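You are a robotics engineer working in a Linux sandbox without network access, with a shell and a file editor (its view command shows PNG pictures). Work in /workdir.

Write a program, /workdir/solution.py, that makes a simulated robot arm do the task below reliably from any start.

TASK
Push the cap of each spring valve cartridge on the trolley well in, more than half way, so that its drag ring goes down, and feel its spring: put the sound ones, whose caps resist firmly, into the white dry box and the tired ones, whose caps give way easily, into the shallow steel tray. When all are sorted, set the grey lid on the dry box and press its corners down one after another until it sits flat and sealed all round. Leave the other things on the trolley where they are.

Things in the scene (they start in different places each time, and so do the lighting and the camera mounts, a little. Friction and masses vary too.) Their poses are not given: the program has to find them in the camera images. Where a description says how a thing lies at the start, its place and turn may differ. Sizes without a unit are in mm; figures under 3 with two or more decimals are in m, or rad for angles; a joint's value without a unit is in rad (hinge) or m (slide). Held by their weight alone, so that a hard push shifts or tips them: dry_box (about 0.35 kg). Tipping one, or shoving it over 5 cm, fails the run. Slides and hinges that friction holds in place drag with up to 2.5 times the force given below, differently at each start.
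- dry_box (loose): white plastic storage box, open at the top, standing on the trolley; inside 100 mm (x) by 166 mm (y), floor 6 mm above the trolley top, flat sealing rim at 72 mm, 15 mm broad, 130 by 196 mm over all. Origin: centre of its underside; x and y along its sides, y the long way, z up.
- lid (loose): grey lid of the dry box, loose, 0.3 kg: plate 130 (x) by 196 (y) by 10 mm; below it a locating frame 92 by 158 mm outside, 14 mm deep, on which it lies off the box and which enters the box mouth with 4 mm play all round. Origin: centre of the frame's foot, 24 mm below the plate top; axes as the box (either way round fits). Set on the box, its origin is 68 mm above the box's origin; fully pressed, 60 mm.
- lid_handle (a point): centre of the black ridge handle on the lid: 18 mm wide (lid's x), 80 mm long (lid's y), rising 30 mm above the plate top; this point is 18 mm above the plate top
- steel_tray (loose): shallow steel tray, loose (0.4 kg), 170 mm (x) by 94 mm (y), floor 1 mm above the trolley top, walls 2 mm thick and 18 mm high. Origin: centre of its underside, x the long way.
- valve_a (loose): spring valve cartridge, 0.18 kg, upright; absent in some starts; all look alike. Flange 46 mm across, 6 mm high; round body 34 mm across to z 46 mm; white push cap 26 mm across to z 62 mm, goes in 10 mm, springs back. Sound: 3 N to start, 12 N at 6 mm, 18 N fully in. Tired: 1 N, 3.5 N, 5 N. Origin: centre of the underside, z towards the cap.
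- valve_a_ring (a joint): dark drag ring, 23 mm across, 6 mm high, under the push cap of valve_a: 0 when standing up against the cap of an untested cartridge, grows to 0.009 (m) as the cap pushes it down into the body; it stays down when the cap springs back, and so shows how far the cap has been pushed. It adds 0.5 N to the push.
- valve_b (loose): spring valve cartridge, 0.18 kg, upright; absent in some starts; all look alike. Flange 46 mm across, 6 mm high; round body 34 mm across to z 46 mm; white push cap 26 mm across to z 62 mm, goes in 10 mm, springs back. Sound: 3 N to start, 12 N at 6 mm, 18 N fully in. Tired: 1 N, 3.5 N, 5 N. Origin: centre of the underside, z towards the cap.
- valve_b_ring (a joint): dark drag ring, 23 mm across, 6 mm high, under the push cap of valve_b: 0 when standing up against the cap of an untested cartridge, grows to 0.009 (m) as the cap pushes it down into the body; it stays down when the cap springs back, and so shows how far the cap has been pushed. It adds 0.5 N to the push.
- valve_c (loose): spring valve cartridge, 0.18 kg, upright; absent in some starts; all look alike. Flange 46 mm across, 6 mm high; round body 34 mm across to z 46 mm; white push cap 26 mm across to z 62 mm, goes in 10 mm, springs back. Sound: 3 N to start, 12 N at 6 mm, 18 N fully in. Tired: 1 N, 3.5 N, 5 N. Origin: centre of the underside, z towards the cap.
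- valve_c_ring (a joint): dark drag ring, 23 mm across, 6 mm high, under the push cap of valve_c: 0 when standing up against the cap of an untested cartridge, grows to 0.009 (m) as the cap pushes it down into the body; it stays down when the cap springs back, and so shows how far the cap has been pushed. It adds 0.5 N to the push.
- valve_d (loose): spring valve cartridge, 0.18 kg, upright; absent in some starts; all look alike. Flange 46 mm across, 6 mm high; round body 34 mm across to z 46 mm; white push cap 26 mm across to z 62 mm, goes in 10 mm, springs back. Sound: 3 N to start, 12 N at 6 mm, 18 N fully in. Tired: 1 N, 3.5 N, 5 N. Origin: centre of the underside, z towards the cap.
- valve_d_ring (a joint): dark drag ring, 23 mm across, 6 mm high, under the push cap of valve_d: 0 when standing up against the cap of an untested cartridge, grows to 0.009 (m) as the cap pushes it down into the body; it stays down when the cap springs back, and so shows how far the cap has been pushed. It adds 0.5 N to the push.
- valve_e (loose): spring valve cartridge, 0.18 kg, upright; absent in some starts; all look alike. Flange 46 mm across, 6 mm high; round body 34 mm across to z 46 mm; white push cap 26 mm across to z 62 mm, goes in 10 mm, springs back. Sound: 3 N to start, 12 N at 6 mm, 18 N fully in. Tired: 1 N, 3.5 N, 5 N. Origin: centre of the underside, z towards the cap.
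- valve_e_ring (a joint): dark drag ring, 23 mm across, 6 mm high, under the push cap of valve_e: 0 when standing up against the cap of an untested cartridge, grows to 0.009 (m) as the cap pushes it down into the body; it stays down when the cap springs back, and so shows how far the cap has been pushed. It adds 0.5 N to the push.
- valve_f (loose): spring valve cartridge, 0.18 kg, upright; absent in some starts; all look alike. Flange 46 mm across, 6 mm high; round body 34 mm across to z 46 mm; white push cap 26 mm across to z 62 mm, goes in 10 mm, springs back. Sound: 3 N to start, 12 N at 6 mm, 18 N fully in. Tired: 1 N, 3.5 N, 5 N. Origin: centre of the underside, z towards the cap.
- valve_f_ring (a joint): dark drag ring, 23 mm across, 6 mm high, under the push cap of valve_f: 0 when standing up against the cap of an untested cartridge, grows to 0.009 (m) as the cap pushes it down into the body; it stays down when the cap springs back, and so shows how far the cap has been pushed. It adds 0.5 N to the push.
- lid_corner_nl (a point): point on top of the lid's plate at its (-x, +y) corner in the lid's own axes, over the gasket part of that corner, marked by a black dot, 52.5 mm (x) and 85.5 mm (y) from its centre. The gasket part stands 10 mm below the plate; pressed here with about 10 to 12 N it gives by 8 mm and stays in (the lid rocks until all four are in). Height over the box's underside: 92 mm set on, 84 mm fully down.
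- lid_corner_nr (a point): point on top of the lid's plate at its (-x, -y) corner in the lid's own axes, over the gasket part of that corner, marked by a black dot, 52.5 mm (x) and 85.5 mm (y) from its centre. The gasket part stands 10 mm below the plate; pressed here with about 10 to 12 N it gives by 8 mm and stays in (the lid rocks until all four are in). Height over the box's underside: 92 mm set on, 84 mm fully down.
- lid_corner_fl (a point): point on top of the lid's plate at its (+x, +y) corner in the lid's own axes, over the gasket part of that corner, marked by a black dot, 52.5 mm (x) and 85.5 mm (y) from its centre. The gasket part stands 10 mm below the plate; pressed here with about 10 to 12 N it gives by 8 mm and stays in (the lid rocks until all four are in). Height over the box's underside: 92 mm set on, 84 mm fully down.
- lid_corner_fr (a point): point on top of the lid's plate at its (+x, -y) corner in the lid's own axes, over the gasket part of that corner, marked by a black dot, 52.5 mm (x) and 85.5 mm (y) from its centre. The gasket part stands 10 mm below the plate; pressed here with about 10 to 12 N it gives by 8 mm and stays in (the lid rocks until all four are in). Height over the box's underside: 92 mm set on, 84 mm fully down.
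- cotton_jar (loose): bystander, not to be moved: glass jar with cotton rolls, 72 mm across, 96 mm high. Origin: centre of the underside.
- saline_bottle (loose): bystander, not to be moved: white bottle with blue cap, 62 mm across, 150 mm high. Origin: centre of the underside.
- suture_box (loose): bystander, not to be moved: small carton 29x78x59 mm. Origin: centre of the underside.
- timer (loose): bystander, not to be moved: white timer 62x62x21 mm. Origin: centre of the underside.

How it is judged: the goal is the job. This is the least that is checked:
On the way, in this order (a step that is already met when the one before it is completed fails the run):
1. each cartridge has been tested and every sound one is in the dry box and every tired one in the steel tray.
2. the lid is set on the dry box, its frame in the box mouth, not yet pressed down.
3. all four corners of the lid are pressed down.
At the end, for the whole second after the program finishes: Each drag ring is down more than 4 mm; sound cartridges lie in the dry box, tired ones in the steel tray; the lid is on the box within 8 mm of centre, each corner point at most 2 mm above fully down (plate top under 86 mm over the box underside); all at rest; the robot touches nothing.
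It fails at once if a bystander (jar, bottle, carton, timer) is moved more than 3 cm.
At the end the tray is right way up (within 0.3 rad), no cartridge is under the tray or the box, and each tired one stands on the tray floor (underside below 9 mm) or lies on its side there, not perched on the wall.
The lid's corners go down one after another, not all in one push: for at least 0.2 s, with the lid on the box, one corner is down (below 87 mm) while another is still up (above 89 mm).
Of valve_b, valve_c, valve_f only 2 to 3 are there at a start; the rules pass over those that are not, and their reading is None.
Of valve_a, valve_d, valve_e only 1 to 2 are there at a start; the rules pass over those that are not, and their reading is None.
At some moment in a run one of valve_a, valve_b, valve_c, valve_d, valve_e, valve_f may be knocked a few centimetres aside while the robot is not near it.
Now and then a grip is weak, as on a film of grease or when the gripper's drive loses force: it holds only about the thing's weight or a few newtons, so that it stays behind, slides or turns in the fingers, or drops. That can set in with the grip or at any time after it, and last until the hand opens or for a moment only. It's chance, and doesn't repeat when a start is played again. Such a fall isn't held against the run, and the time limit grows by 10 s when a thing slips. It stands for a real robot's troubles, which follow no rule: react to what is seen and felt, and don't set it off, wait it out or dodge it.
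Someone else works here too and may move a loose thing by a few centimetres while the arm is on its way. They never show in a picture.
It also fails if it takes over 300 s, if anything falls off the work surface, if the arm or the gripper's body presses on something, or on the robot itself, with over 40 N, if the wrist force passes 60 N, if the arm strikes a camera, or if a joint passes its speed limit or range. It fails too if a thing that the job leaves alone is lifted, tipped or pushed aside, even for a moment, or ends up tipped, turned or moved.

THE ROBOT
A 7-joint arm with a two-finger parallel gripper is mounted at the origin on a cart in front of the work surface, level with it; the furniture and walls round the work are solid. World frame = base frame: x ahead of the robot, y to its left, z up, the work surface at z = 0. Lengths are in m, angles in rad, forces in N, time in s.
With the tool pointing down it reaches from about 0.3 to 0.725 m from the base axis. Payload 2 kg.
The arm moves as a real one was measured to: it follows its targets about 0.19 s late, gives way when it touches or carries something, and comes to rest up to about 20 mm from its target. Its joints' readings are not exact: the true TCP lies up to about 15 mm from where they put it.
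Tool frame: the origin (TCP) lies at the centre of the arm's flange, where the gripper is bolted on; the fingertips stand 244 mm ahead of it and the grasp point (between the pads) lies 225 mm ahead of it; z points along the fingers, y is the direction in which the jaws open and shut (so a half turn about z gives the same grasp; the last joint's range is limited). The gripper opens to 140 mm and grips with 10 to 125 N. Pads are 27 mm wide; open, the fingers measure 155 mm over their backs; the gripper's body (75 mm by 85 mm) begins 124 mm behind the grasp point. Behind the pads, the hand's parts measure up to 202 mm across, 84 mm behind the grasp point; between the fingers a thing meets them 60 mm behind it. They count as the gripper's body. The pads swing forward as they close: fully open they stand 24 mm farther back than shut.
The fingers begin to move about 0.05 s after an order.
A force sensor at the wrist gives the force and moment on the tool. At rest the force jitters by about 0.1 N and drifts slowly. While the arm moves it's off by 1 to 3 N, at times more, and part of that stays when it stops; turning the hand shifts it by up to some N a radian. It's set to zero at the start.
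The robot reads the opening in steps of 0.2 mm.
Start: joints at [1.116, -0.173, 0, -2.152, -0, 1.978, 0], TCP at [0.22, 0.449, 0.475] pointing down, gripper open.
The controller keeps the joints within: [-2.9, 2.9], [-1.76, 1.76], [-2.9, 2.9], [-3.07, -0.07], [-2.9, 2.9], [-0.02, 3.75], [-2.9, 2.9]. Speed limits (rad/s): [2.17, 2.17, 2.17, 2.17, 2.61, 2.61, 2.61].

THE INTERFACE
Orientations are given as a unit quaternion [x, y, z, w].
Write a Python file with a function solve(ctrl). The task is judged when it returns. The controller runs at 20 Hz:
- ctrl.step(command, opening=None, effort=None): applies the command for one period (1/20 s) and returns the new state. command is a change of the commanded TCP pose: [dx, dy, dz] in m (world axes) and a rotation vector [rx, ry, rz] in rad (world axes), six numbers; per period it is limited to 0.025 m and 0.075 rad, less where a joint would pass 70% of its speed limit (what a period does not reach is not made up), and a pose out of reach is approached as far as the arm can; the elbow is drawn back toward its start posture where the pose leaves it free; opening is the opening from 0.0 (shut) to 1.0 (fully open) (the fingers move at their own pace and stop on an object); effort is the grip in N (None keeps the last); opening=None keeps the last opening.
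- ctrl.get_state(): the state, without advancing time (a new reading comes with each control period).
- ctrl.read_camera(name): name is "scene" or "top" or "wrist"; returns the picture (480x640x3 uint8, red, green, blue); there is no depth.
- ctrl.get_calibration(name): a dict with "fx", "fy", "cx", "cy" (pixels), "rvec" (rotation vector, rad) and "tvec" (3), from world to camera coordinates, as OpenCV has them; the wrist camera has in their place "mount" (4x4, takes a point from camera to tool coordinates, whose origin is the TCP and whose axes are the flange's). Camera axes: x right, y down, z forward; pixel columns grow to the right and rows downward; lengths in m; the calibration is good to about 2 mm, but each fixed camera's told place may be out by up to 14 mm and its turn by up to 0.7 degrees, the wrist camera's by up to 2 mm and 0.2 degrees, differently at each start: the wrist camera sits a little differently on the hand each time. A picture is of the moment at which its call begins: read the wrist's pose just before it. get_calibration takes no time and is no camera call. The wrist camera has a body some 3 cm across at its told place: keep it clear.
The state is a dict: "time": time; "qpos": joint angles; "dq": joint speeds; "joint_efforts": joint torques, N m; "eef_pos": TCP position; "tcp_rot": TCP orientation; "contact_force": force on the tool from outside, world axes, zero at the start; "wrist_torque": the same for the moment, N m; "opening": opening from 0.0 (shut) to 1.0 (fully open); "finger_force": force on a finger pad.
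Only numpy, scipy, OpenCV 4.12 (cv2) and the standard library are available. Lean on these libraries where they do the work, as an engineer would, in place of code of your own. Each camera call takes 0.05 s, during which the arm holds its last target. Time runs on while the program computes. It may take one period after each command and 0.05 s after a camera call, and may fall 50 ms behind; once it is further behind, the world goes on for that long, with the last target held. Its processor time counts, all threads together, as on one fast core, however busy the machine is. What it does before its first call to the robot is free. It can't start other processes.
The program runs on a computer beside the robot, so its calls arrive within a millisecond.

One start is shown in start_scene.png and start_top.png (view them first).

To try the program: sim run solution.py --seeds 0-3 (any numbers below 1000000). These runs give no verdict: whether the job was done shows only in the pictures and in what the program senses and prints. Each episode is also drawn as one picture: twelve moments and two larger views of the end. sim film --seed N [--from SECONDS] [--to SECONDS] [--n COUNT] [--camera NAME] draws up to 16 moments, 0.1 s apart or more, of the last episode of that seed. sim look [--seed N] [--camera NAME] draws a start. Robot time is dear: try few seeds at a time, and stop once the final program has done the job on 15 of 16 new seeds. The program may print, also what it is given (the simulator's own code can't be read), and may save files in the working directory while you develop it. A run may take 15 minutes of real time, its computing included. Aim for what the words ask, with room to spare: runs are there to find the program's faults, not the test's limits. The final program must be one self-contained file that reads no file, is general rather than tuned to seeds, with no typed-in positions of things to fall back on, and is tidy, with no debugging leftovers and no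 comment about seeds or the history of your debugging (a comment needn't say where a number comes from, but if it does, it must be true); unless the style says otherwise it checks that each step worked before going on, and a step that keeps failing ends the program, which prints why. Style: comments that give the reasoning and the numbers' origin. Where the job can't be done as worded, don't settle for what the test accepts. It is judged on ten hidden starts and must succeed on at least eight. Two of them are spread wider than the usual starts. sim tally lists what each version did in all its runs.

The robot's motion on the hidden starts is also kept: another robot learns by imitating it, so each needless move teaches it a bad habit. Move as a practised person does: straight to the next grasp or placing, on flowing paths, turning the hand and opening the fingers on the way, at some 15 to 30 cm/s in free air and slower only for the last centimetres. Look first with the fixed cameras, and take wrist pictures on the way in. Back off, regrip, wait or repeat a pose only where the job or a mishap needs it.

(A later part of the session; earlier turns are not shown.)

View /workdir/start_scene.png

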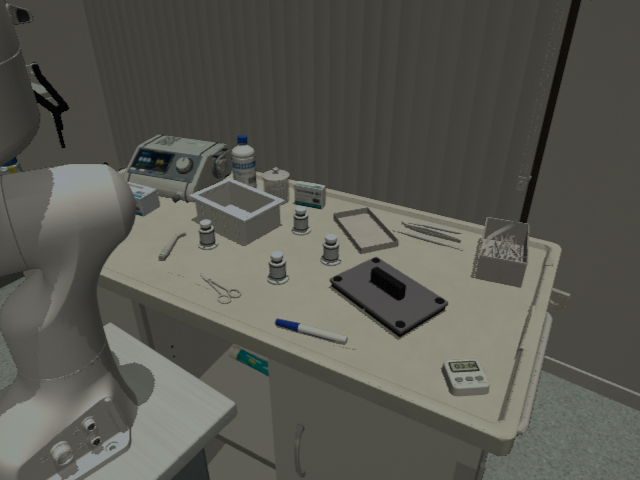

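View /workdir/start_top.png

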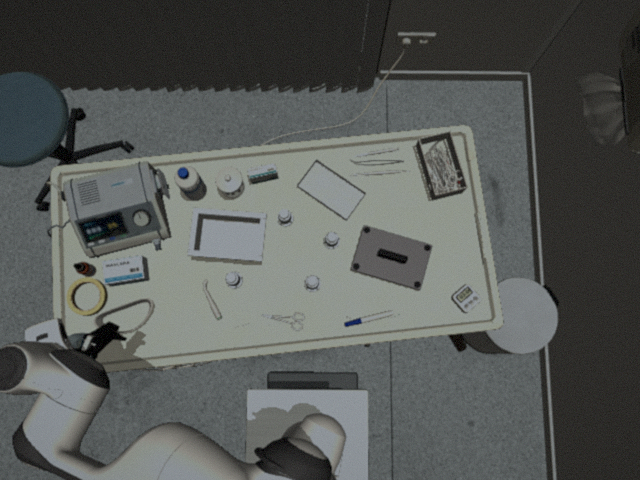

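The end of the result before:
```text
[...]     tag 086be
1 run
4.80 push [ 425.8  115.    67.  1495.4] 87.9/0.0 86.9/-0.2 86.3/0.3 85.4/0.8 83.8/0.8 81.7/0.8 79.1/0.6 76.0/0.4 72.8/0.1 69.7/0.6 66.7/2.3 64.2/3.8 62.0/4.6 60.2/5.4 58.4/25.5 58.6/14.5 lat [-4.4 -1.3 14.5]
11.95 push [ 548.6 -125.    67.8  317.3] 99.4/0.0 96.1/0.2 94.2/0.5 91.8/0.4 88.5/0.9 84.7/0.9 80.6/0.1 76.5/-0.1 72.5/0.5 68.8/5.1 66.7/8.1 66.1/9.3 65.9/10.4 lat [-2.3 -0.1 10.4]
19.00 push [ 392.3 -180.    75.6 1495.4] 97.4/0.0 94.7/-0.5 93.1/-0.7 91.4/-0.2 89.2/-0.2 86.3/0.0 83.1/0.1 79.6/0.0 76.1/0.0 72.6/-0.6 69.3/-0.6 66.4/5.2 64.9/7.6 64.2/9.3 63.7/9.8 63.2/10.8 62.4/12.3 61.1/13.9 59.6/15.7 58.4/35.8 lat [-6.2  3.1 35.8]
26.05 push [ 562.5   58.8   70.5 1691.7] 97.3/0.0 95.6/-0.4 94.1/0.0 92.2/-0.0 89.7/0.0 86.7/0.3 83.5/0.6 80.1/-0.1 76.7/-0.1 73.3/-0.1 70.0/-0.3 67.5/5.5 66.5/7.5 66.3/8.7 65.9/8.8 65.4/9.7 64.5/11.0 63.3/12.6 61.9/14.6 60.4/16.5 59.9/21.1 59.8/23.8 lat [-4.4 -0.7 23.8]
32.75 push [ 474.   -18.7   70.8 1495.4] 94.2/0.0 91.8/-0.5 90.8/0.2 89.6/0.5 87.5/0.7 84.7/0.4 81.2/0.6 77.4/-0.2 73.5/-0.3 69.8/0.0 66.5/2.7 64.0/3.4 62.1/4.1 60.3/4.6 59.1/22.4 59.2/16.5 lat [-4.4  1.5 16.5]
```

```bash
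cd /workdir; cat src/c_job.py
```

```bash
cd /workdir; cat src/b_arm.py; cat src/z_dev.py; cat ed.py
```

```text


# ------------------------------------------------------------------ the job
BODY, LENGTH = 0.034, 0.062  # of a cartridge
GRIP_ROOM = 0.018       # 9 mm on either side of it before the grip
RELEASE_ROOM = 0.012    # and 6 mm when letting go, where room is short
LID_OPENING = 0.044     # 13 mm on either side of the handle
GRIP_HEIGHT = 0.024     # fingertips above a cartridge's foot: over timer, tray wall and lid plate
MARGIN = 0.012          # headroom when passing over things
TRIES = 5


class Mishap(Exception):
    """Something went otherwise than planned, but may be put right."""


def hand_outline(opening):
    """Points round the hand as x, y in tool axes and height over the fingertips: pads,
    knuckles, links and their pivots, as they show in the pictures."""
    inner = opening / 2 / MM
    parts = [(14, inner, 0), (14, inner + 8, 0), (14, inner + 17, 41), (15, inner + 38, 62), (20, 65, 100)]
    return MM * np.array([(sx * x, sy * y, z) for x, y, z in parts for sx in (-1, 0, 1) for sy in (-1, 1)])


def usable_yaws(yaws, place):
    """Those of the yaws that keep the last joint (+-2.9) well inside its range at a place."""
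    yaws = np.asarray(yaws)
    return yaws[np.abs(yaws - np.arctan2(place[1], place[0])) < 2.55]


def nearest_yaw(axis, preferred, place):
    """Of the yaws that lay the tool's x along an axis, the usable one nearest the preferred."""
    yaws = usable_yaws(wrap(axis, np.pi) + np.pi * np.arange(-1, 3), place)
    return yaws[np.argmin(np.abs(yaws - preferred))]


def bottomed(heights, forces):
    """Whether the fingertips have met a hard stop: they stand still, under 5 N more than 1 mm
    further up. The stiffest spring here takes over 3 mm to rise by as much."""
    moving = forces[heights > heights[-1] + MM]
    return len(moving) > 0 and heights[-2] - heights[-1] < 0.3 * MM and forces[-1] > max(10, moving[-1] + 5)


def grip_span(valve, yaw):
    """The size of a cartridge between the fingers; for a lying one it depends on their yaw."""
    if not valve.lying:
        return BODY
    along, between = np.abs((valve.to_world(VALVE.corners) - middle(valve))[:, :2] @ rot_z(yaw)[:2, :2]).T
    return 2 * between[along < 0.02].max()


class Job:
    """All poses are kept in the frame that the joint readings give. It is up to 15 mm off the
    true one, but a thing seen by the wrist camera from close by is right relative to the hand."""

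    def __init__(self, ctrl):
        self.ctrl, self.arm = ctrl, Arm(ctrl)
        self.cameras = {}
        for name in ('top', 'scene'):
            told = ctrl.get_calibration(name)
            rot = Rotation.from_rotvec(told['rvec']).as_matrix().T
            self.cameras[name] = (told, rot, -rot @ told['tvec'])
        self.level, self.level_doubt = 0.0, 0.010  # height of the trolley top, until it has been felt
        self.box_level = None  # and under the box, as felt through a cartridge
        self.registered = False
        self.held = None       # what is in the hand, relative to it
        self.held_width, self.slipped = 0.0, False
        self.survey()

    def run(self):
        self.sort_all()
        self.look_for_more()
        self.check_tray()
        self.close_box()
        self.check_tray()

    # ---- looking

    def picture(self, name):
        return View(self.ctrl.read_camera(name), *self.cameras[name])

    def suited(self, view, container):
        """A view prepared for a container's edges."""
        return (view.tinted() if container is self.tray else view).under(self.lamps[container])

    def things(self):
        return [self.box, self.tray, self.lid] + self.bystanders + self.valves()

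    def holding(self, shape):
        return self.held is not None and self.held.shape is shape

    def valves(self):
        return self.waiting + self.box.contents + self.tray.contents

    def survey(self):
        """Find everything with the fixed cameras."""
        top, scene = self.picture('top'), self.picture('scene')

        def sure(name, match, *found):
            if match < 0.8:
                raise Failure(f'the {name} is not to be seen')
            return found

        # The two told calibrations may disagree by 6 cm; lid and box tie them together.
        self.lid, lid_aside = sure('lid', *(find_large(LID, (top, scene), [], 0.06) + [(0,)])[0])
        self.box, box_aside, lamp = sure('box', *find_box(top, scene, self.lid, lid_aside))
        align(scene, [(self.lid, lid_aside), (self.box, box_aside)])
        self.cameras['scene'] = (self.cameras['scene'][0], scene.rot, scene.pos)
        self.tray, tray_lamp = sure('tray', *find_tray(top, scene, lamp, [self.lid, self.box]))
        self.lamps = {self.box: lamp, self.tray: tray_lamp}
        # Kept as the fixed cameras saw them, and how well, to compare their later pictures with.
        self.box_aside, self.box_match, _ = polish(self.box, scene.under(lamp))
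        self.from_top = {thing: refine(thing, self.suited(top, thing))[:2] for thing in self.lamps}
        known = [self.lid, self.box, self.tray]
        # There are three to five. A true one matches by 0.43 or more, anything else by up to 0.37.
        self.waiting = [valve for rank, (match, valve) in enumerate(find_valves(top, scene, known)[:5])
                        if match > (0.3 if rank < 3 else 0.4)]
        if len(self.waiting) < 3:
            raise Failure('fewer than three cartridges are to be seen')
        self.bystanders = find_bystanders(top, scene, lamp, known + self.waiting)
        # With its x along the box the hand has room in there, so it keeps to that yaw where it can.
        self.work_yaw = nearest_yaw(self.box.yaw + np.pi / 2, self.arm.yaw, self.box.pos)

    def look_for_more(self):
        """Before the box is shut, check with the fixed cameras that no cartridge was missed."""
        found = find_valves(self.picture('top'), self.picture('scene'), [self.box, self.tray, self.lid])
        self.waiting = [valve for match, valve in found if match > 0.41]
        for valve in self.waiting:
            valve.pos[2] = self.level
        self.sort_all()

    def check_contents(self, container):
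        """A cartridge may be knocked after it was put down. If the arm leaves the top camera a
        view of the container, update where they stand. Returns those that are in doubt."""
        upright = [valve for valve in container.contents if not valve.lying]
        if not upright:
            return []
        view = self.picture('top')
        if any(self.arm.hides(valve.pos, view.pos) for valve in upright):
            return []
        edges = self.suited(view, container)
        first, first_match = self.from_top[container]
        guesses = first, search(first, edges, 0.05, 0.003, np.arange(-6, 7) * 0.05)[0][1]
        shown, match, _ = max((refine(guess, edges) for guess in guesses), key=lambda fit: fit[1])
        if match < 0.7 * first_match:
            return []
        due = [valve.relative_to(container).carried_by(shown) for valve in upright]
        spots = best_first([(match, thing) for valve in due for match, thing in spot(valve.pos, view, 0.055)
                            if match > 0.3 and shown.distance(thing.pos) < 0], 0.035)
        strays = [thing for match, thing in spots
                  if match > 0.38 and all(np.linalg.norm(thing.pos - place.pos) > 0.013 for place in due)]
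        doubtful = []
        for valve, place in zip(upright, due):
            if all(np.linalg.norm(thing.pos - place.pos) > 0.013 for _, thing in spots):
                near = [thing for thing in strays if np.linalg.norm(thing.pos - place.pos) < 0.06]
                if near:
                    print(f'{self.arm.time:.1f} s: a sorted cartridge has been knocked aside')
                    strays.remove(near[0])
                    valve.move_to(near[0].relative_to(shown).carried_by(container))
                if not near or not self.belongs(valve):
                    doubtful.append(valve)
        return doubtful

    def register(self, view):
        """Find the one shift that brings all things in a wrist picture to where it shows them.
        The fixed cameras may be out by 3 cm, enough to take one cartridge for its neighbour."""
        steps = np.arange(-18, 19) * 0.003
        shifts = np.stack(np.meshgrid(steps, steps), -1).reshape(-1, 2)
        total = sum(ndimage.maximum_filter(match_map(thing, view, shifts, 0.004).reshape(len(steps), -1), 3)
                    for thing in [self.box, self.tray, self.lid] + self.waiting
                    if np.linalg.norm(thing.pos[:2] - view.pos[:2]) < 0.3)
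        shift = np.r_[shifts[ndimage.uniform_filter(total, 3).argmax()], 0]
        for thing in self.things() + [self.box_aside] + [thing for thing, _ in self.from_top.values()]:
            thing.pos = thing.pos + shift
        self.cameras = {name: (told, rot, pos + shift) for name, (told, rot, pos) in self.cameras.items()}
        self.registered = True

    def wrist_view(self):
        hand, view = self.arm.look()
        if self.held:
            view.hide(self.held.carried_by(hand).to_world(self.held.shape.corners))
        return view

    def track(self, thing, view, least=0.3, tilt=0.0, span=0.06):
        """Update a thing from a wrist picture, also if it has been moved by up to `span`.
        Returns whether it was seen with a match above `least`."""
        others = [t for t in [self.box] + [self.lid] * (not self.holding(LID)) + self.valves() if t is not thing]
        if not self.registered:
            if outline(thing, view)[3].mean() < 0.8:
                return False
            self.register(view)
        if thing.shape is TRAY:
            view = view.tinted()
        start = thing.copy()
        turns, pitch, freedom = np.arange(-6, 7) * 0.05, 0.005, dict(height=0.008, tilt=0.005)
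        # Small or thin things tell their distance badly; the height that was felt is better.
        if thing.shape is TRAY:
            start.pos[2], freedom['height'] = self.level, 0.001
        elif thing.lying:
            over_floor = thing.bottom - self.floor(middle(thing))
            start.pos[2] -= over_floor * (abs(over_floor) < 0.012)
            pitch, least, freedom = 0.003, 0.38, dict(height=0.001, tilt=0.03)
        elif thing.shape is VALVE:
            start.pos[2] = self.floor(thing.pos) + LENGTH * thing.inverted
            turns, pitch, freedom = (0,), 0.003, dict(height=self.level_doubt, tilt=tilt)
        peaks = [(match, guess) for match, guess in search(start, view, span, pitch, turns, 4)
                 if all(np.linalg.norm(guess.pos - t.pos) > 0.03 for t in others if t.shape is thing.shape)]
        guesses = [guess for match, guess in peaks[:2] if match > 0.75 * peaks[0][0]]
        if thing.lying:
            guesses = [search(guess, view, 0.008, 0.002)[0][1] for guess in guesses]
        if not guesses or np.linalg.norm(guesses[0].pos - start.pos) > 0.008:
            guesses.append(start)
        best = 0
        for guess in guesses:
            fit, match, share = refine(guess, view, others, reaches=(6, 4, 3, 2, 2, 2), **freedom)
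            # To be believed to have moved, a thing must show more clearly.
            moved = np.linalg.norm(fit.pos[:2] - start.pos[:2]) > 0.02
            if share > (0.5 if moved else 0.35) and match - 0.08 * moved > max(best, least):
                best, found, evidence = match - 0.08 * moved, fit, share ** 3
        if best:
            # Average with earlier sightings that agree, the newer and fuller view counting more.
            earlier = 0.3 * thing.evidence * (np.linalg.norm(found.pos[:2] - thing.pos[:2]) < 0.005)
            part = evidence / (evidence + earlier)
            turn = Rotation.from_matrix(found.rot @ thing.rot.T) ** part
            thing.move_to(Thing(thing.shape, thing.pos + part * (found.pos - thing.pos), turn.as_matrix() @ thing.rot))
            thing.seen, thing.evidence = self.arm.time, evidence + earlier
        return best > 0

    def floor(self, place):
        """Height of what a cartridge at a place stands on."""
        for thing, height in ((self.box, 0.006), (self.tray, 0.001), (self.lid, 0.024)):
            if thing.distance(place) < 0:
                return thing.pos[2] + height
        return self.level

    # ---- planning

    def room(self, spots, height, yaw, outline_points, skip):
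        """For fingertips at each of the spots, the least gap between the outline and any thing."""
        points = spots[:, None, :2] + (outline_points[:, :2] * [1, -1]) @ rot_z(yaw)[:2, :2].T
        least = np.full(len(spots), 1.0)
        for thing in self.things():
            low = height + outline_points[:, 2] < thing.top + 0.003
            if thing is not skip and low.any() and thing.distance(spots).min() < 0.08:
                gaps = thing.distance(points[:, low])
                if thing.shape.wall:
                    gaps = np.maximum(gaps, -gaps - thing.shape.wall)
                least = np.minimum(least, gaps.min(1))
        return least

    def finger_room(self, valve, yaw):
        point = self.grip_point(valve)
        return self.room(point[None], point[2], yaw, hand_outline(grip_span(valve, yaw) + GRIP_ROOM), valve)[0]

    def grip_yaw(self, valve):
        """The yaw nearest the usual one at which the fingers have room beside a cartridge."""
        if valve.lying:
            # Best across the body, else end to end, which an untested one needs. Next to a wall
            # the fingers come down askew, and turn it in line as they close.
            turns = np.array([0, 1, -1, 2, -2, 3, -3, 6, 5, -5] if valve.home else [6, 5, -5]) * np.pi / 12
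            axis = np.arctan2(valve.rot[1, 2], valve.rot[0, 2])
            yaws = [nearest_yaw(axis + turn, self.arm.yaw, valve.pos) for turn in turns]
            costs = 0.004 * np.abs(wrap(turns, np.pi / 2)) + 0.001 * np.abs(turns)
        else:
            yaws = usable_yaws(self.work_yaw + np.arange(-8, 9) * np.pi / 16, valve.pos)
            costs = 0.002 * np.abs(yaws - self.work_yaw) + 0.001 * np.abs(yaws - self.arm.yaw)
        rooms = [self.finger_room(valve, yaw) for yaw in yaws]
        return yaws[np.argmax(np.minimum(rooms, 0.008 if valve.lying else 0.016) - costs)]

    def choose_slot(self, container):
        """Where to set the held cartridge down, in the container's axes; the hand's yaw, and
        the container's for which that holds; and the room there. The ends are filled first,
        which leaves the middle for a third."""
        in_box = container is self.box
        along, side = (g.ravel() for g in np.meshgrid(np.arange(-60, 61, 2) * MM, np.arange(-24, 25, 6) * MM))
        slots = np.c_[side, along, 0 * side + 0.006] if in_box else np.c_[along, side, 0 * side + 0.001]
        spots = container.to_world(slots)
        liking = 0.03 * np.abs(along) - 0.08 * np.abs(side) - 0.002 * np.linalg.norm(spots - self.arm.tip, axis=1)
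        body = self.held.to_world(VALVE.corners)
        body = cv2.convexHull((body[:, :2] - self.held_foot()[:2]).astype(np.float32))[:, 0]
< truncated lines 281-627 >
... view)
                for other in self.waiting:
                    if other is not valve and self.registered and np.linalg.norm(other.pos - valve.pos) < 0.1:
                        self.track(other, view)
                if valve.lying or self.finger_room(valve, yaw) < 0.009:
                    yaw = self.grip_yaw(valve)
                    arm.opening = grip_span(valve, yaw) + GRIP_ROOM

        self.travel(lambda: np.r_[self.grip_point(valve), yaw], look)
        if arm.time - valve.seen > 0.7:
            raise Mishap('it is not where it was')
        return yaw

    @staticmethod
    def grip_point(valve):
        """Where the fingertips go to hold a cartridge by its body."""
        if valve.lying:
            return np.r_[middle(valve)[:2], max(middle(valve)[2] - 0.012, valve.bottom + 0.007)]
        return valve.pos + [0, 0, GRIP_HEIGHT]

    def test(self, valve, yaw):
        """Push the cap right in, and choose the container that its spring calls for."""
        places, forces = self.squeeze_cap(valve, yaw) if valve.lying else self.press_cap(valve, yaw)
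        # Depths are counted back from the hard stop at 10 mm, which is far easier to feel than
        # first touch. 4 to 7 mm in, a sound spring gives 9 to 14 N and a tired one 3 to 4 N.
        order = np.argsort(places)
        force = np.interp(places.min() + np.array([3, 4, 5, 6]) * MM, places[order], forces[order]).mean()
        if force < 1:
            raise Mishap('no spring was felt')
        valve.home = self.box if force > 7.5 else self.tray
        print(f'{self.arm.time:.1f} s: {force:.1f} N half way in: {"sound" if force > 7.5 else "tired"}')

    def press_cap(self, valve, yaw):
        """Press an upright cartridge's cap to its stop. Returns fingertip heights and forces."""
        cap = valve.to_world(np.array([0, 0, LENGTH]))
        # A sound cap is fully in at 18 N, plus 1.3 N at most for the ring.
        heights, forces = self.push(np.r_[cap, yaw], 30, bottomed)
        stop = heights.min()
        self.ease_off(stop + 0.019, until=stop + 0.0105)
        if forces[-1] < 10 or abs(cap[2] - stop - 0.010) > 0.006 + 1.5 * self.level_doubt:
            raise Mishap('its cap was not felt to go in')
        if all(thing.distance(valve.pos) > 0 for thing in (self.box, self.tray, self.lid)):
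            self.level_felt(valve, stop - 0.052)
        return heights, forces

    def squeeze_cap(self, valve, yaw):
        """A cartridge that has fallen over is squeezed end to end instead. Returns gaps and forces."""
        arm = self.arm
        if self.lower(lambda: np.r_[self.grip_point(valve), yaw]):
            raise Mishap('the fingers came down on something')
        trace = []
        while arm.squeeze < 28 and arm.opening > 0.03:
            arm.opening -= MM
            self.pause(PERIOD)
            trace.append((arm.gap, arm.squeeze))
        if not 0.046 < arm.gap < 0.055:
            raise Mishap('its cap was not felt to go in')
        return np.transpose(trace)

    def level_felt(self, valve, level):
        """Take the trolley's height from a felt cap stop; touch tells it better than any camera."""
        for thing in self.things():
            if thing.seen < 0:
                thing.pos = np.r_[thing.pos[:2], level]
        valve.pos = np.r_[valve.pos[:2], level]
        self.level, self.level_doubt = level, 0.003

    def pick(self, valve, yaw):
        """From just above a cartridge, open the fingers, go down and take it by its body."""
        arm = self.arm
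        arm.opening, goal = grip_span(valve, yaw) + GRIP_ROOM, arm.ref.copy()
        # The descent sets in 0.19 s late; by then the fingers are clear of the cap.
        while arm.gap < 0.015:
            self.tick(lambda: arm.towards(goal))
        if self.lower(lambda: np.r_[self.grip_point(valve), yaw]):
            raise Mishap('the fingers came down on something')
        # The pads give by 3 mm, and the cap, if it is between them, by 10 mm.
        self.grip(valve, (0.028, 0.055 if valve.lying else 0.036), 1.8)
        if valve.lying:  # the fingers have turned it in line with them
            askew = np.arctan2(self.held.rot[1, 2], self.held.rot[0, 2]) - np.pi / 2 * (arm.gap > 0.045)
            turn, centre = rot_z(-wrap(askew, np.pi)), middle(self.held)
            self.held = Thing(VALVE, centre + turn @ (self.held.pos - centre), turn @ self.held.rot)
        self.waiting.remove(valve)

    def place(self, valve):
        """Set the held cartridge down in its container. Returns False if room must be made first."""
        arm, container = self.arm, valve.home
        slot = None

        def goal():
            return self.placing(container.to_world(slot[0]), slot[1] + wrap(container.yaw - slot[2]))

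        def look():
            nonlocal slot
            if container.distance(arm.tip) < 0.14:
                view = self.wrist_view()
                self.track(container, view)
                for other in container.contents:
                    before = other.copy()
                    self.track(other, view, span=0.12 if attempt else 0.06)
                    if np.linalg.norm(other.pos[:2] - before.pos[:2]) > 0.004:
                        slot = self.choose_slot(container)

        for attempt in range(3):
            slot = self.choose_slot(container)
            self.travel(goal, look)
            if container is self.box and slot[3] < -0.002 and self.in_the_way():
                return False
            if arm.time - container.seen < 2:
                touched = self.lower(goal, overrun=0.03 if self.slipped else 0.014)
                early = arm.tip[2] - goal()[2]
                if early < 0.03:
                    break
            if attempt == 2:
                raise Failure('the place for a cartridge cannot be reached')
            # Go past the container, so that the load no longer hides any of it from the camera.
            print(f'{arm.time:.1f} s: the place is not as expected; looking again')
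            past = container.pos + rot_z(arm.ref[3]) @ [0.11, 0, 0.17]
            self.travel(lambda: np.r_[past, arm.ref[3]], look)
        valve.move_to(self.held.carried_by(arm.hand()))
        self.release(self.release_opening())
        # On a neighbour's flange it stands 6 mm high, which does no harm; on the tray's wall, 17 mm.
        if self.slipped or valve.lying or not touched or early > 0.009:
            raise Mishap('it may not rest where it should')
        container.contents.append(valve)
        if container is self.box and early < 0.004:
            self.box_level = valve.bottom - 0.006
        return True

    def belongs(self, valve):
        """Whether a cartridge lies or stands on its container's floor."""
        container = valve.home
        inside = container.distance(valve.to_world(VALVE.corners)).max() < 0.004 - container.shape.wall
        # Leaning on the box's wall it may reach the lid, whose frame comes down to 60 mm.
        leaning = 0.1 < valve.rot[2, 2] < 0.97
        return inside and not leaning and valve.bottom < self.floor(middle(valve)) + 0.008

    # ---- lid

    def box_from_aside(self):
        """The box as the scene camera sees it now, or None if arm or shadow spoil the picture."""
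        view = self.suited(self.picture('scene'), self.box)
        moved = search(self.box_aside, view, 0.06, 0.004, np.arange(-6, 7) * 0.05)[0][1]
        fits = [refine(guess, view, [self.lid] * (not self.held)) for guess in (self.box_aside, moved)]
        fit, match, _ = max(fits, key=lambda f: f[1])
        return fit if match > 0.75 * self.box_match else None

    def check_box(self):
        """The lid hides the box from the wrist camera. So the scene camera, which is good at
        telling a change of place, watches whether someone has moved it."""
        def apart(a, b):
            return np.abs(a.to_world(BOX.corners) - b.to_world(BOX.corners))[:, :2].max()

        before, now = self.box_aside, self.box_from_aside()
        if now and apart(now, before) > 0.007:
            self.tick(lambda: self.arm.velocity)
            again = self.box_from_aside()
            if again and apart(again, now) < 0.004:
                self.box_aside = again
                shift, turn = again.pos - before.pos, rot_z(again.yaw - before.yaw)
                # The wrist camera may have seen the move already.
                if np.linalg.norm((self.box.pos - before.pos)[:2]) < np.linalg.norm((self.box.pos - again.pos)[:2]):
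                    print(f'{self.arm.time:.1f} s: the box has been moved')
                    self.box.move_to(Thing(BOX, self.box.pos + shift, turn @ self.box.rot))

    def check_held_lid(self):
        """Measure the lid in the hand, with the same camera that measured the box."""
        hand, view = self.arm.look()
        fit, match, _ = refine(self.held.carried_by(hand), view, height=0.003, tilt=0.02, reaches=(8, 6, 4, 3, 2, 2))
        if match > 0.35:
            self.held = fit.relative_to(hand)

    def close_box(self):
        """Set the lid on and press it home, putting mishaps right on the way."""
        seated, box_in_doubt = False, False
        for _ in range(TRIES):
            try:
                if not seated:
                    self.pick_lid()
                    self.set_lid_on(box_in_doubt)
                box_in_doubt = True
                self.seal()
                return
            except Mishap as mishap:
                print(f'{self.arm.time:.1f} s: lid: {mishap}')
            place = self.break_off(LID_OPENING)
            if not self.find_again(self.lid, find_fallen_lid, self.lid.pos if box_in_doubt else place):
                raise Failure('the lid is lost')
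            seated = not box_in_doubt and self.lid_seated()
        raise Failure('the lid could not be sealed')

    def lid_seated(self):
        """Whether the lid's frame is in the box mouth: 4 mm of play, and 2 mm for measuring."""
        feet = self.box.to_own(self.lid.to_world(np.c_[np.sign(CORNERS) * [46, 79] * MM, np.zeros(4)]))
        return np.all(np.abs(feet[:, :2]) < [0.052, 0.085]) and abs(feet[:, 2].mean() - 0.066) < 0.012

    def pick_lid(self):
        """Take the lid by the middle of its handle, where it hangs level."""
        arm, lid = self.arm, self.lid
        arm.opening = LID_OPENING
        yaw = nearest_yaw(lid.yaw + np.pi / 2, self.work_yaw, lid.pos)

        def handle():
            # Fingertips 7 mm above the plate.
            return np.r_[lid.to_world(np.array([0, 0, 0.031])), yaw + wrap(lid.yaw + np.pi / 2 - yaw, np.pi)]

        def look():
            if np.linalg.norm(lid.pos[:2] - arm.tip[:2]) < 0.2:
                self.track(lid, self.wrist_view())

        self.travel(handle, look)
        if arm.time - lid.seen > 0.7:
            raise Mishap('it is not where it was')
        if self.lower(handle):
            raise Mishap('the fingers came down on something')
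        self.grip(lid, (0.012, 0.021), 2.9)

    def set_lid_on(self, box_in_doubt):
        """The lid goes on with the hand turned as it was when it measured the box, so that
        the errors of camera mount and joint readings cancel."""
        arm, box = self.arm, self.box

        def seat():
            askew = Thing(LID, box.pos, DOWN @ self.held.rot).yaw
            return self.placing(box.to_world(np.array([0, 0, 0.068])),
                                self.work_yaw + wrap(box.yaw - askew - self.work_yaw, np.pi))

        if box_in_doubt:
            # Hold the lid aside, towards the robot, so that the wrist camera sees the box again.
            aside = np.r_[box.rot[:2, 0] * -0.14 * np.sign(box.rot[0, 0]), 0.03, 0]
            self.travel(lambda: seat() + aside)
            self.pause(0.3)
            for _ in range(2):
                self.track(box, self.wrist_view())

        def look():
            if np.linalg.norm(arm.tip[:2] - box.pos[:2]) > 0.14:
                self.check_box()
            else:
                self.check_held_lid()

        self.travel(seat, look)
        self.lower(seat, overrun=0.03 if self.slipped else 0.012, aim=0.0012)
        self.lid.move_to(self.held.carried_by(arm.hand()))
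        self.release(LID_OPENING)

    def seal(self):
        """Press the corners down one by one, going round, and feel each reach its stop."""
        arm, lid = self.arm, self.lid
        plate = (self.level if self.box_level is None else self.box_level) + 0.092  # its top, before it is pressed
        # On the inner side of the dots, over the frame: a push there tips neither the box nor,
        # should its frame have caught on the rim, the lid.
        spots = np.c_[np.sign(CORNERS) * [46, 79], np.full(4, 24)] * MM

        def safe_heights(path):
            own = np.abs(lid.to_own(np.c_[path, np.full(len(path), plate)])[:, :2])
            over_handle = np.all(own < [arm.gap / 2 + 0.025, 0.062], 1)
            # While the lid rocks, a corner may stand 8 mm higher than when it was set on.
            return plate + np.where(over_handle, 0.030 + MARGIN, 0.016)

        def look():
            if arm.opening:
                self.track(lid, self.wrist_view())
                if not self.lid_seated():
                    raise Mishap('its frame is not in the box mouth')
                if arm.tip[2] > plate + 0.032:
                    arm.opening = 0

        def given(heights, forces):
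            loaded = heights[forces > 5.5]
            return len(loaded) > 0 and loaded[0] - heights[-1] > 0.004 and bottomed(heights, forces)

        def press(i):
            self.travel(lambda: np.r_[lid.to_world(spots[i]), arm.ref[3]], look, safe_heights)
            # A gasket part takes up to 2.5 times 12 N, and the fingertips have 9/10 of the lever.
            heights, forces = self.push(np.r_[lid.to_world(spots[i])[:2], plate, arm.ref[3]], 38, given)
            self.ease_off(plate + 0.016, until=heights.min())
            # Fully down is 8 mm under `plate`; with the frame on the rim a corner stays 4 mm over it.
            depth = plate - heights.min()
            if forces[-1] < 10 or depth > 0.014 or depth < (0 if given(heights, forces) else 0.004):
                raise Mishap('a corner does not go down')
            return heights.min()

        order = np.roll(np.arange(4), -np.argmin(lid.to_world(spots) @ [1, -0.1, 0]))
        stops = [press(i) for i in order]
        # All four should stop at one height, but for 2 mm that the rocking lid adds to the first.
        for i, stop in zip(order, stops):
            if stop > min(stops) + 0.004 and press(i) > min(stops) + 0.004:
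                raise Mishap('it does not sit flat')
        print(f'{arm.time:.1f} s: sealed; the corners stopped within {np.ptp(stops) / MM:.1f} mm of one height')
        self.move(np.r_[arm.ref[:2], plate + 0.05, arm.ref[3]])


def solve(ctrl):
    try:
        Job(ctrl).run()
    except Failure as failure:
        print(f'Stopped: {failure}')
```

```text


# ------------------------------------------------------------------ the arm
PERIOD = 0.05
FINGERS = 0.244                     # flange to fingertips
STROKE = 0.14                       # full opening
DOWN = np.diag([1.0, -1.0, -1.0])   # tool axes when it points down with no turn
SPEED, TURN_RATE, ACCELERATION = 0.27, 1.1, 0.8
GRIP_FORCE = 50
TRIM_LIMIT = np.repeat([0.05, 0.12], 3)
JOINT_SPEEDS = np.array([2.17] * 4 + [2.61] * 3)
# The arm's links (a, d, twist in quarter turns); they reproduce the told TCP pose.
LINKS = [(0, 0.333, 0), (0, 0, -1), (0, 0.316, 1), (0.0825, 0, 1), (-0.0825, 0.384, -1), (0, 0, 1), (0.088, 0.107, 1)]
# Fitted to logged motion: stiffness at the tool and in the joints, and the joints' friction.
TOOL_STIFFNESS = np.diag([435.0] * 3 + [21.0] * 3)
JOINT_STIFFNESS = np.diag([29.0, 25, 41, 29, 45, 20, 16])
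JOINT_FRICTION = np.array([0.8, 1.2, 0.8, 1.0, 1.1, 0.75, 0.85])


def skeleton(joints):
    """The joints' axes and a point on each, the last being the flange."""
    pose, axes, origins = np.eye(4), [], []
    for (a, d, twist), angle in zip(LINKS, joints):
        link = np.eye(4)
        link[:3, :3] = Rotation.from_euler('XZ', [twist * np.pi / 2, angle]).as_matrix()
        link[:3, 3] = [a, 0, 0] + d * link[:3, 2]
        pose = pose @ link
        axes.append(pose[:3, 2])
        origins.append(pose[:3, 3])
    return np.array(axes), np.array(origins)


def jacobian(joints):
    axes, origins = skeleton(joints)
    return np.vstack([np.cross(axes, origins[-1] - origins).T, axes.T])


def within_reach(flange):
    """The flange's target drawn in so that the elbow stays bent. Stretched, the links span 0.72 m
    from the shoulder to the wrist, which lies 88 mm behind and 107 mm above the flange."""
    farthest = 0.088 + np.sqrt(0.705 ** 2 - (flange[2] + 0.107 - 0.333) ** 2)
    return np.r_[flange[:2] * min(1, farthest / np.linalg.norm(flange[:2])), flange[2]]


def way_length(move):
    """Length of a sideways move, or of its turn at the same pace if that takes longer."""
    return max(np.linalg.norm(move[:2]), abs(move[3]) * SPEED / TURN_RATE)


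def braking_speed(distance, top):
    """The speed from which a smooth stop just ends at the goal, at most `top`."""
    soft = ACCELERATION / 7
    return min(top, np.sqrt(2 * ACCELERATION * abs(distance) + soft ** 2) - soft)


class Arm:
    """Leads the point between the fingertips along a reference (x, y, z, yaw), tool down."""

    def __init__(self, ctrl):
        self.ctrl = ctrl
        self.wrist = ctrl.get_calibration('wrist')
        self.read(ctrl.get_state())
        self.sent_pos, self.sent_rot, self.sent_time = self.flange, self.rot, self.time
        self.ref, self.velocity = np.r_[self.tip, self.yaw], np.zeros(4)
        self.refs, self.forces = [self.ref] * 7, [self.force] * 9
        self.trim, self.yielded, self.sliding, self.stray = np.zeros(6), np.zeros(6), np.zeros(7), 0.0
        self.opening, self.effort = STROKE, GRIP_FORCE
        self.load = 0.0         # weight in the hand
        self.rest_force = None  # while feeling for something: the force read in free air

    def read(self, state):
        self.time, self.flange, self.joints = state['time'], np.array(state['eef_pos']), state['qpos']
        self.rot = Rotation.from_quat(state['tcp_rot']).as_matrix()
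        self.tip = self.flange + FINGERS * self.rot[:, 2]
        bearing = np.arctan2(self.flange[1], self.flange[0])
        self.yaw = bearing + wrap(np.arctan2(self.rot[1, 0], self.rot[0, 0]) - bearing)
        self.force = np.array(state['contact_force'])
        self.gap, self.squeeze = state['opening'] * STROKE, state['finger_force']

    def start_feeling(self):
        """The sensor's offset changes with every move, so zero it afresh for each contact."""
        self.rest_force = np.median(self.forces, 0)

    @property
    def felt(self):
        return np.zeros(3) if self.rest_force is None else self.force - self.rest_force

    def tick(self, law=lambda: np.zeros(4)):
        """One control period. `law` gives the velocity wanted of the reference."""
        self.read(self.ctrl.get_state())
        missed = min(6, round((self.time - self.sent_time) / PERIOD))
        self.refs = (self.refs + [self.ref] * missed)[-7:]
        # A period lost to a picture is made up for, so that the arm does not falter.
        for _ in range(1 + min(missed, 1)):
            change = law() - self.velocity
            limit = 1.3 * ACCELERATION * PERIOD
            change[[0, 1, 3]] *= min(1, limit / (way_length(change) + 1e-9))
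            change[2] = np.clip(change[2], -limit, limit)
            self.velocity = self.velocity + change
            self.ref = self.ref + self.velocity * PERIOD
        lead = self.lead()
        lead[2] += 0.002 * change[2] / PERIOD  # or its inertia would carry it past the end of a descent
        rot = Rotation.from_rotvec(lead[3:]).as_matrix() @ rot_z(self.ref[3]) @ DOWN
        shift = within_reach(self.ref[:3] + [0, 0, FINGERS] + lead[:3]) - self.sent_pos
        turn = Rotation.from_matrix(rot @ self.sent_rot.T).as_rotvec()
        # Stay under the controller's limits per period: what it cuts off would be lost.
        rates = np.abs(np.linalg.pinv(jacobian(self.joints)) @ np.r_[shift, turn]) / (PERIOD * JOINT_SPEEDS)
        scale = 1 / max(1, np.linalg.norm(shift) / 0.022, np.linalg.norm(turn) / 0.068, rates.max() / 0.6)
        self.sent_pos = self.sent_pos + scale * shift
        self.sent_rot = Rotation.from_rotvec(scale * turn).as_matrix() @ self.sent_rot
        self.read(self.ctrl.step(scale * np.r_[shift, turn], self.opening / STROKE, self.effort))
        self.sent_time = self.time
        self.refs = self.refs[1:] + [self.ref]
        if self.rest_force is None:
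            self.forces = self.forces[1:] + [self.force]

    def lead(self):
        """How far the flange's target must lead the reference for the soft arm to follow it:
        what friction and load will take is sent ahead, and the rest is fed back."""
        # The arm follows about 0.19 s late, so it is compared with references of that age.
        due = np.average(self.refs, 0, [1, 2, 3, 2, 1, 0, 0])
        self.stray = np.linalg.norm(due[:2] - self.tip[:2])
        error = np.r_[due[:3] + [0, 0, FINGERS] - self.flange,
                      Rotation.from_matrix(rot_z(due[3]) @ DOWN @ self.rot.T).as_rotvec()]
        pressing = max(self.felt[2], 0)
        if self.rest_force is not None:
            error[2] = 0
        if pressing > 3:
            # The fingertips now stick where they are: give way sideways, lest the thing tip over.
            error[:2] = 0
            self.yielded[:2] += 0.004 * PERIOD * self.felt[:2]
        if pressing <= 3 or self.velocity[2] > 0:
            self.yielded *= 0.7
        # At speed the error is mostly one of timing, and is not worth remembering.
        calm = 1 / (1 + np.linalg.norm(self.refs[-1][:3] - self.refs[0][:3]) / 0.009)
        self.trim = np.clip(self.trim + 1.5 * calm * PERIOD * error, -TRIM_LIMIT, TRIM_LIMIT)
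        J = jacobian(self.joints)
        inverse = np.linalg.pinv(J)
        rates = inverse @ (np.r_[self.velocity[:3], 0, 0, self.velocity[3]] + 6 * calm * error)
        rates -= 0.8 * self.joints[2] * (np.eye(7) - inverse @ J)[2]  # the elbow's drift home
        self.sliding = np.clip(self.sliding + rates * PERIOD / 0.004, -1, 1)
        give = J @ np.linalg.inv(J.T @ TOOL_STIFFNESS @ J + JOINT_STIFFNESS)
        sag = give @ J[2]  # per newton of upward force
        return (self.trim + self.yielded + 0.6 * error + give @ (0.9 * JOINT_FRICTION * self.sliding)
                + sag * (self.load - pressing * np.array([1, 1, 0, 1, 1, 1])))

    def towards(self, goal, across=SPEED, vertical=SPEED):
        """Reference velocity that ends at the goal, the turn finishing with the sideways move."""
        gap = goal - self.ref
        distance = way_length(gap) + 1e-9
        velocity = gap / distance * braking_speed(distance, across)
        velocity[2] = np.sign(gap[2]) * braking_speed(gap[2], vertical)
        return velocity

    def hand(self):
        return Thing(None, self.flange, self.rot)

    def hides(self, point, eye):
        """Whether the hand or the arm may be in the line of sight from a camera to a point."""
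        bones = np.vstack([skeleton(self.joints)[1][2:], self.tip])
        limbs = np.linspace(bones[:-1], bones[1:], 8).reshape(-1, 3) - point
        return np.linalg.norm(np.cross(limbs, eye - point), axis=1).min() < 0.12 * np.linalg.norm(eye - point)

    def look(self):
        """The hand's pose and a wrist picture of the same moment, the fingers masked out."""
        self.read(self.ctrl.get_state())
        mount = self.wrist['mount']
        view = View(self.ctrl.read_camera('wrist'), self.wrist, self.rot @ mount[:3, :3],
                    self.flange + self.rot @ mount[:3, 3])
        inner = self.gap / 2 / MM
        # Pad, knuckle and links of one finger as (half width, y, z) in tool axes, mm.
        for part in ([(14, inner, 244), (14, inner + 8, 244), (14, inner, 175), (14, inner + 10, 175)],
                     [(14, inner, 203), (14, inner + 17, 203), (14, inner, 160), (14, inner + 17, 160)],
                     [(15, inner, 175), (15, inner + 36, 180), (20, 8, 90), (20, 62, 90)]):
            for side in (1, -1):
                view.hide(self.hand().to_world(MM * np.array([(s * x, side * y, z) for x, y, z in part
                                                              for s in (1, -1)])))
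        return self.hand(), view


import pickle, time, traceback, hashlib
np.set_printoptions(precision=1,suppress=True,linewidth=200)
NOTES=[]
class Rec:
    def __init__(s,c): s.c=c; s.log=[]; s.pics=[]; s.get_state=c.get_state; s.get_calibration=c.get_calibration; s.job=None
    def step(s,*a):
        a=HOOK(s,a)
        r=s.c.step(*a); arm=s.job.arm; s.log.append(dict(r,ref=arm.ref.copy(),trim=arm.trim.copy(),cmd=a)); return r
    def read_camera(s,n):
        st=s.c.get_state(); im=s.c.read_camera(n); s.pics.append((n,st,im)); return im
AFTER=lambda j:0
HOOK=lambda s,a:a
NAMES={VALVE:'valve',BOX:'box',TRAY:'tray',LID:'lid',JAR:'jar',BOTTLE:'bottle',CARTON:'carton'}
def note(*a): NOTES.append('%.2f '%REC.c.get_state()['time']+' '.join(str(x) for x in a))
_refine=refine
def refine(thing,view,*a,**k):
    r=_refine(thing,view,*a,**k)
    if REC.log:
        note('   fit',NAMES[thing.shape],'pic',len(REC.pics)-1,REC.pics[-1][0],r[0].pos*1e3,'yaw %.3f'%r[0].yaw,r[0].rot[:2,2]*1e3,'m %.2f sh %.2f'%r[1:],'tip',REC.job.arm.tip*1e3)
        FITS.append((len(REC.pics)-1,NAMES[thing.shape],r[0].pos,r[0].rot,r[1],r[2],view.rot,view.pos))
    return r
FITS=[]
def wrapm(n):
    f=getattr(Job,n)
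    def g(self,*a,**k):
        if n in('approach','pick','place','pick_lid','set_lid_on','seal','find_again','account_for','check_contents'): note(n)
        r=f(self,*a,**k)
        if n=='push': note('push',a[0]*1e3,' '.join('%.1f/%.1f'%(z*1e3,f) for z,f in r.T),'lat',self.arm.felt)
        if n in('lower','travel'): note(n,r,'err',(np.r_[self.arm.tip,self.arm.yaw]-a[0]())*1e3)
        if n=='grip': note('grip gap %.1f'%(self.arm.gap*1e3),self.held.pos*1e3)
        if n in('choose_slot','grip_yaw'): note(n,r if n=='grip_yaw' else (r[0]*1e3,r[1]))
        if n=='survey': note('survey',*[(NAMES[t.shape],(t.pos[:2]*1e3).round().tolist()) for t in self.things()])
        return r
    setattr(Job,n,g)
for n in 'approach pick place pick_lid set_lid_on seal push lower travel grip choose_slot grip_yaw survey find_again account_for check_contents'.split(): wrapm(n)
def solve(ctrl):
    global REC
    REC=c=Rec(ctrl); job=c.job=Job.__new__(Job)
    try:
        job.__init__(c); job.run(); AFTER(job)
    except Exception as e:
        print('STOP',traceback.format_exc()[-700:] if not isinstance(e,Failure) else e)
    tag=hashlib.md5(ctrl.get_calibration('top')['tvec'].tobytes()).hexdigest()[:5]; print('tag',tag)
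    for n in('top','scene','wrist'): c.read_camera(n)
    open(f'/workdir/data/n_{tag}.txt','w').write('\n'.join(NOTES)+'\n')
    pickle.dump(dict(log=c.log,pics=[(n,s,cv2.imencode('.jpg',i,[cv2.IMWRITE_JPEG_QUALITY,96])[1]) for n,s,i in c.pics],fits=FITS,cal={n:c.get_calibration(n) for n in('top','scene','wrist')}),open(f'/workdir/data/r_{tag}.pkl','wb'))
_fv=find_valves
def find_valves(*a):
    r=_fv(*a); note('valves',[(round(float(m),2),(v.pos[:2]*1e3).round().tolist()) for m,v in r]); return r

_spot=spot
def spot(t,v,span):
    r=_spot(t,v,span)
    if span==0.055: note('spot pic',len(REC.pics)-1,[(round(float(m),2),((x.pos-t)[:2]*1e3).round().tolist()) for m,x in r])
    return r
class Ed:
    def __init__(s,f): s.f='/workdir/src/'+f; s.s=open(s.f).read()
    def __call__(s,a,b):
        assert s.s.count(a)==1,(s.s.count(a),a)
        s.s=s.s.replace(a,b)
    def between(s,a,b,new):
        i=s.s.index(a); j=s.s.index(b,i); s.s=s.s[:i]+new+s.s[j:]
    def save(s): open(s.f,'w').write(s.s)
```

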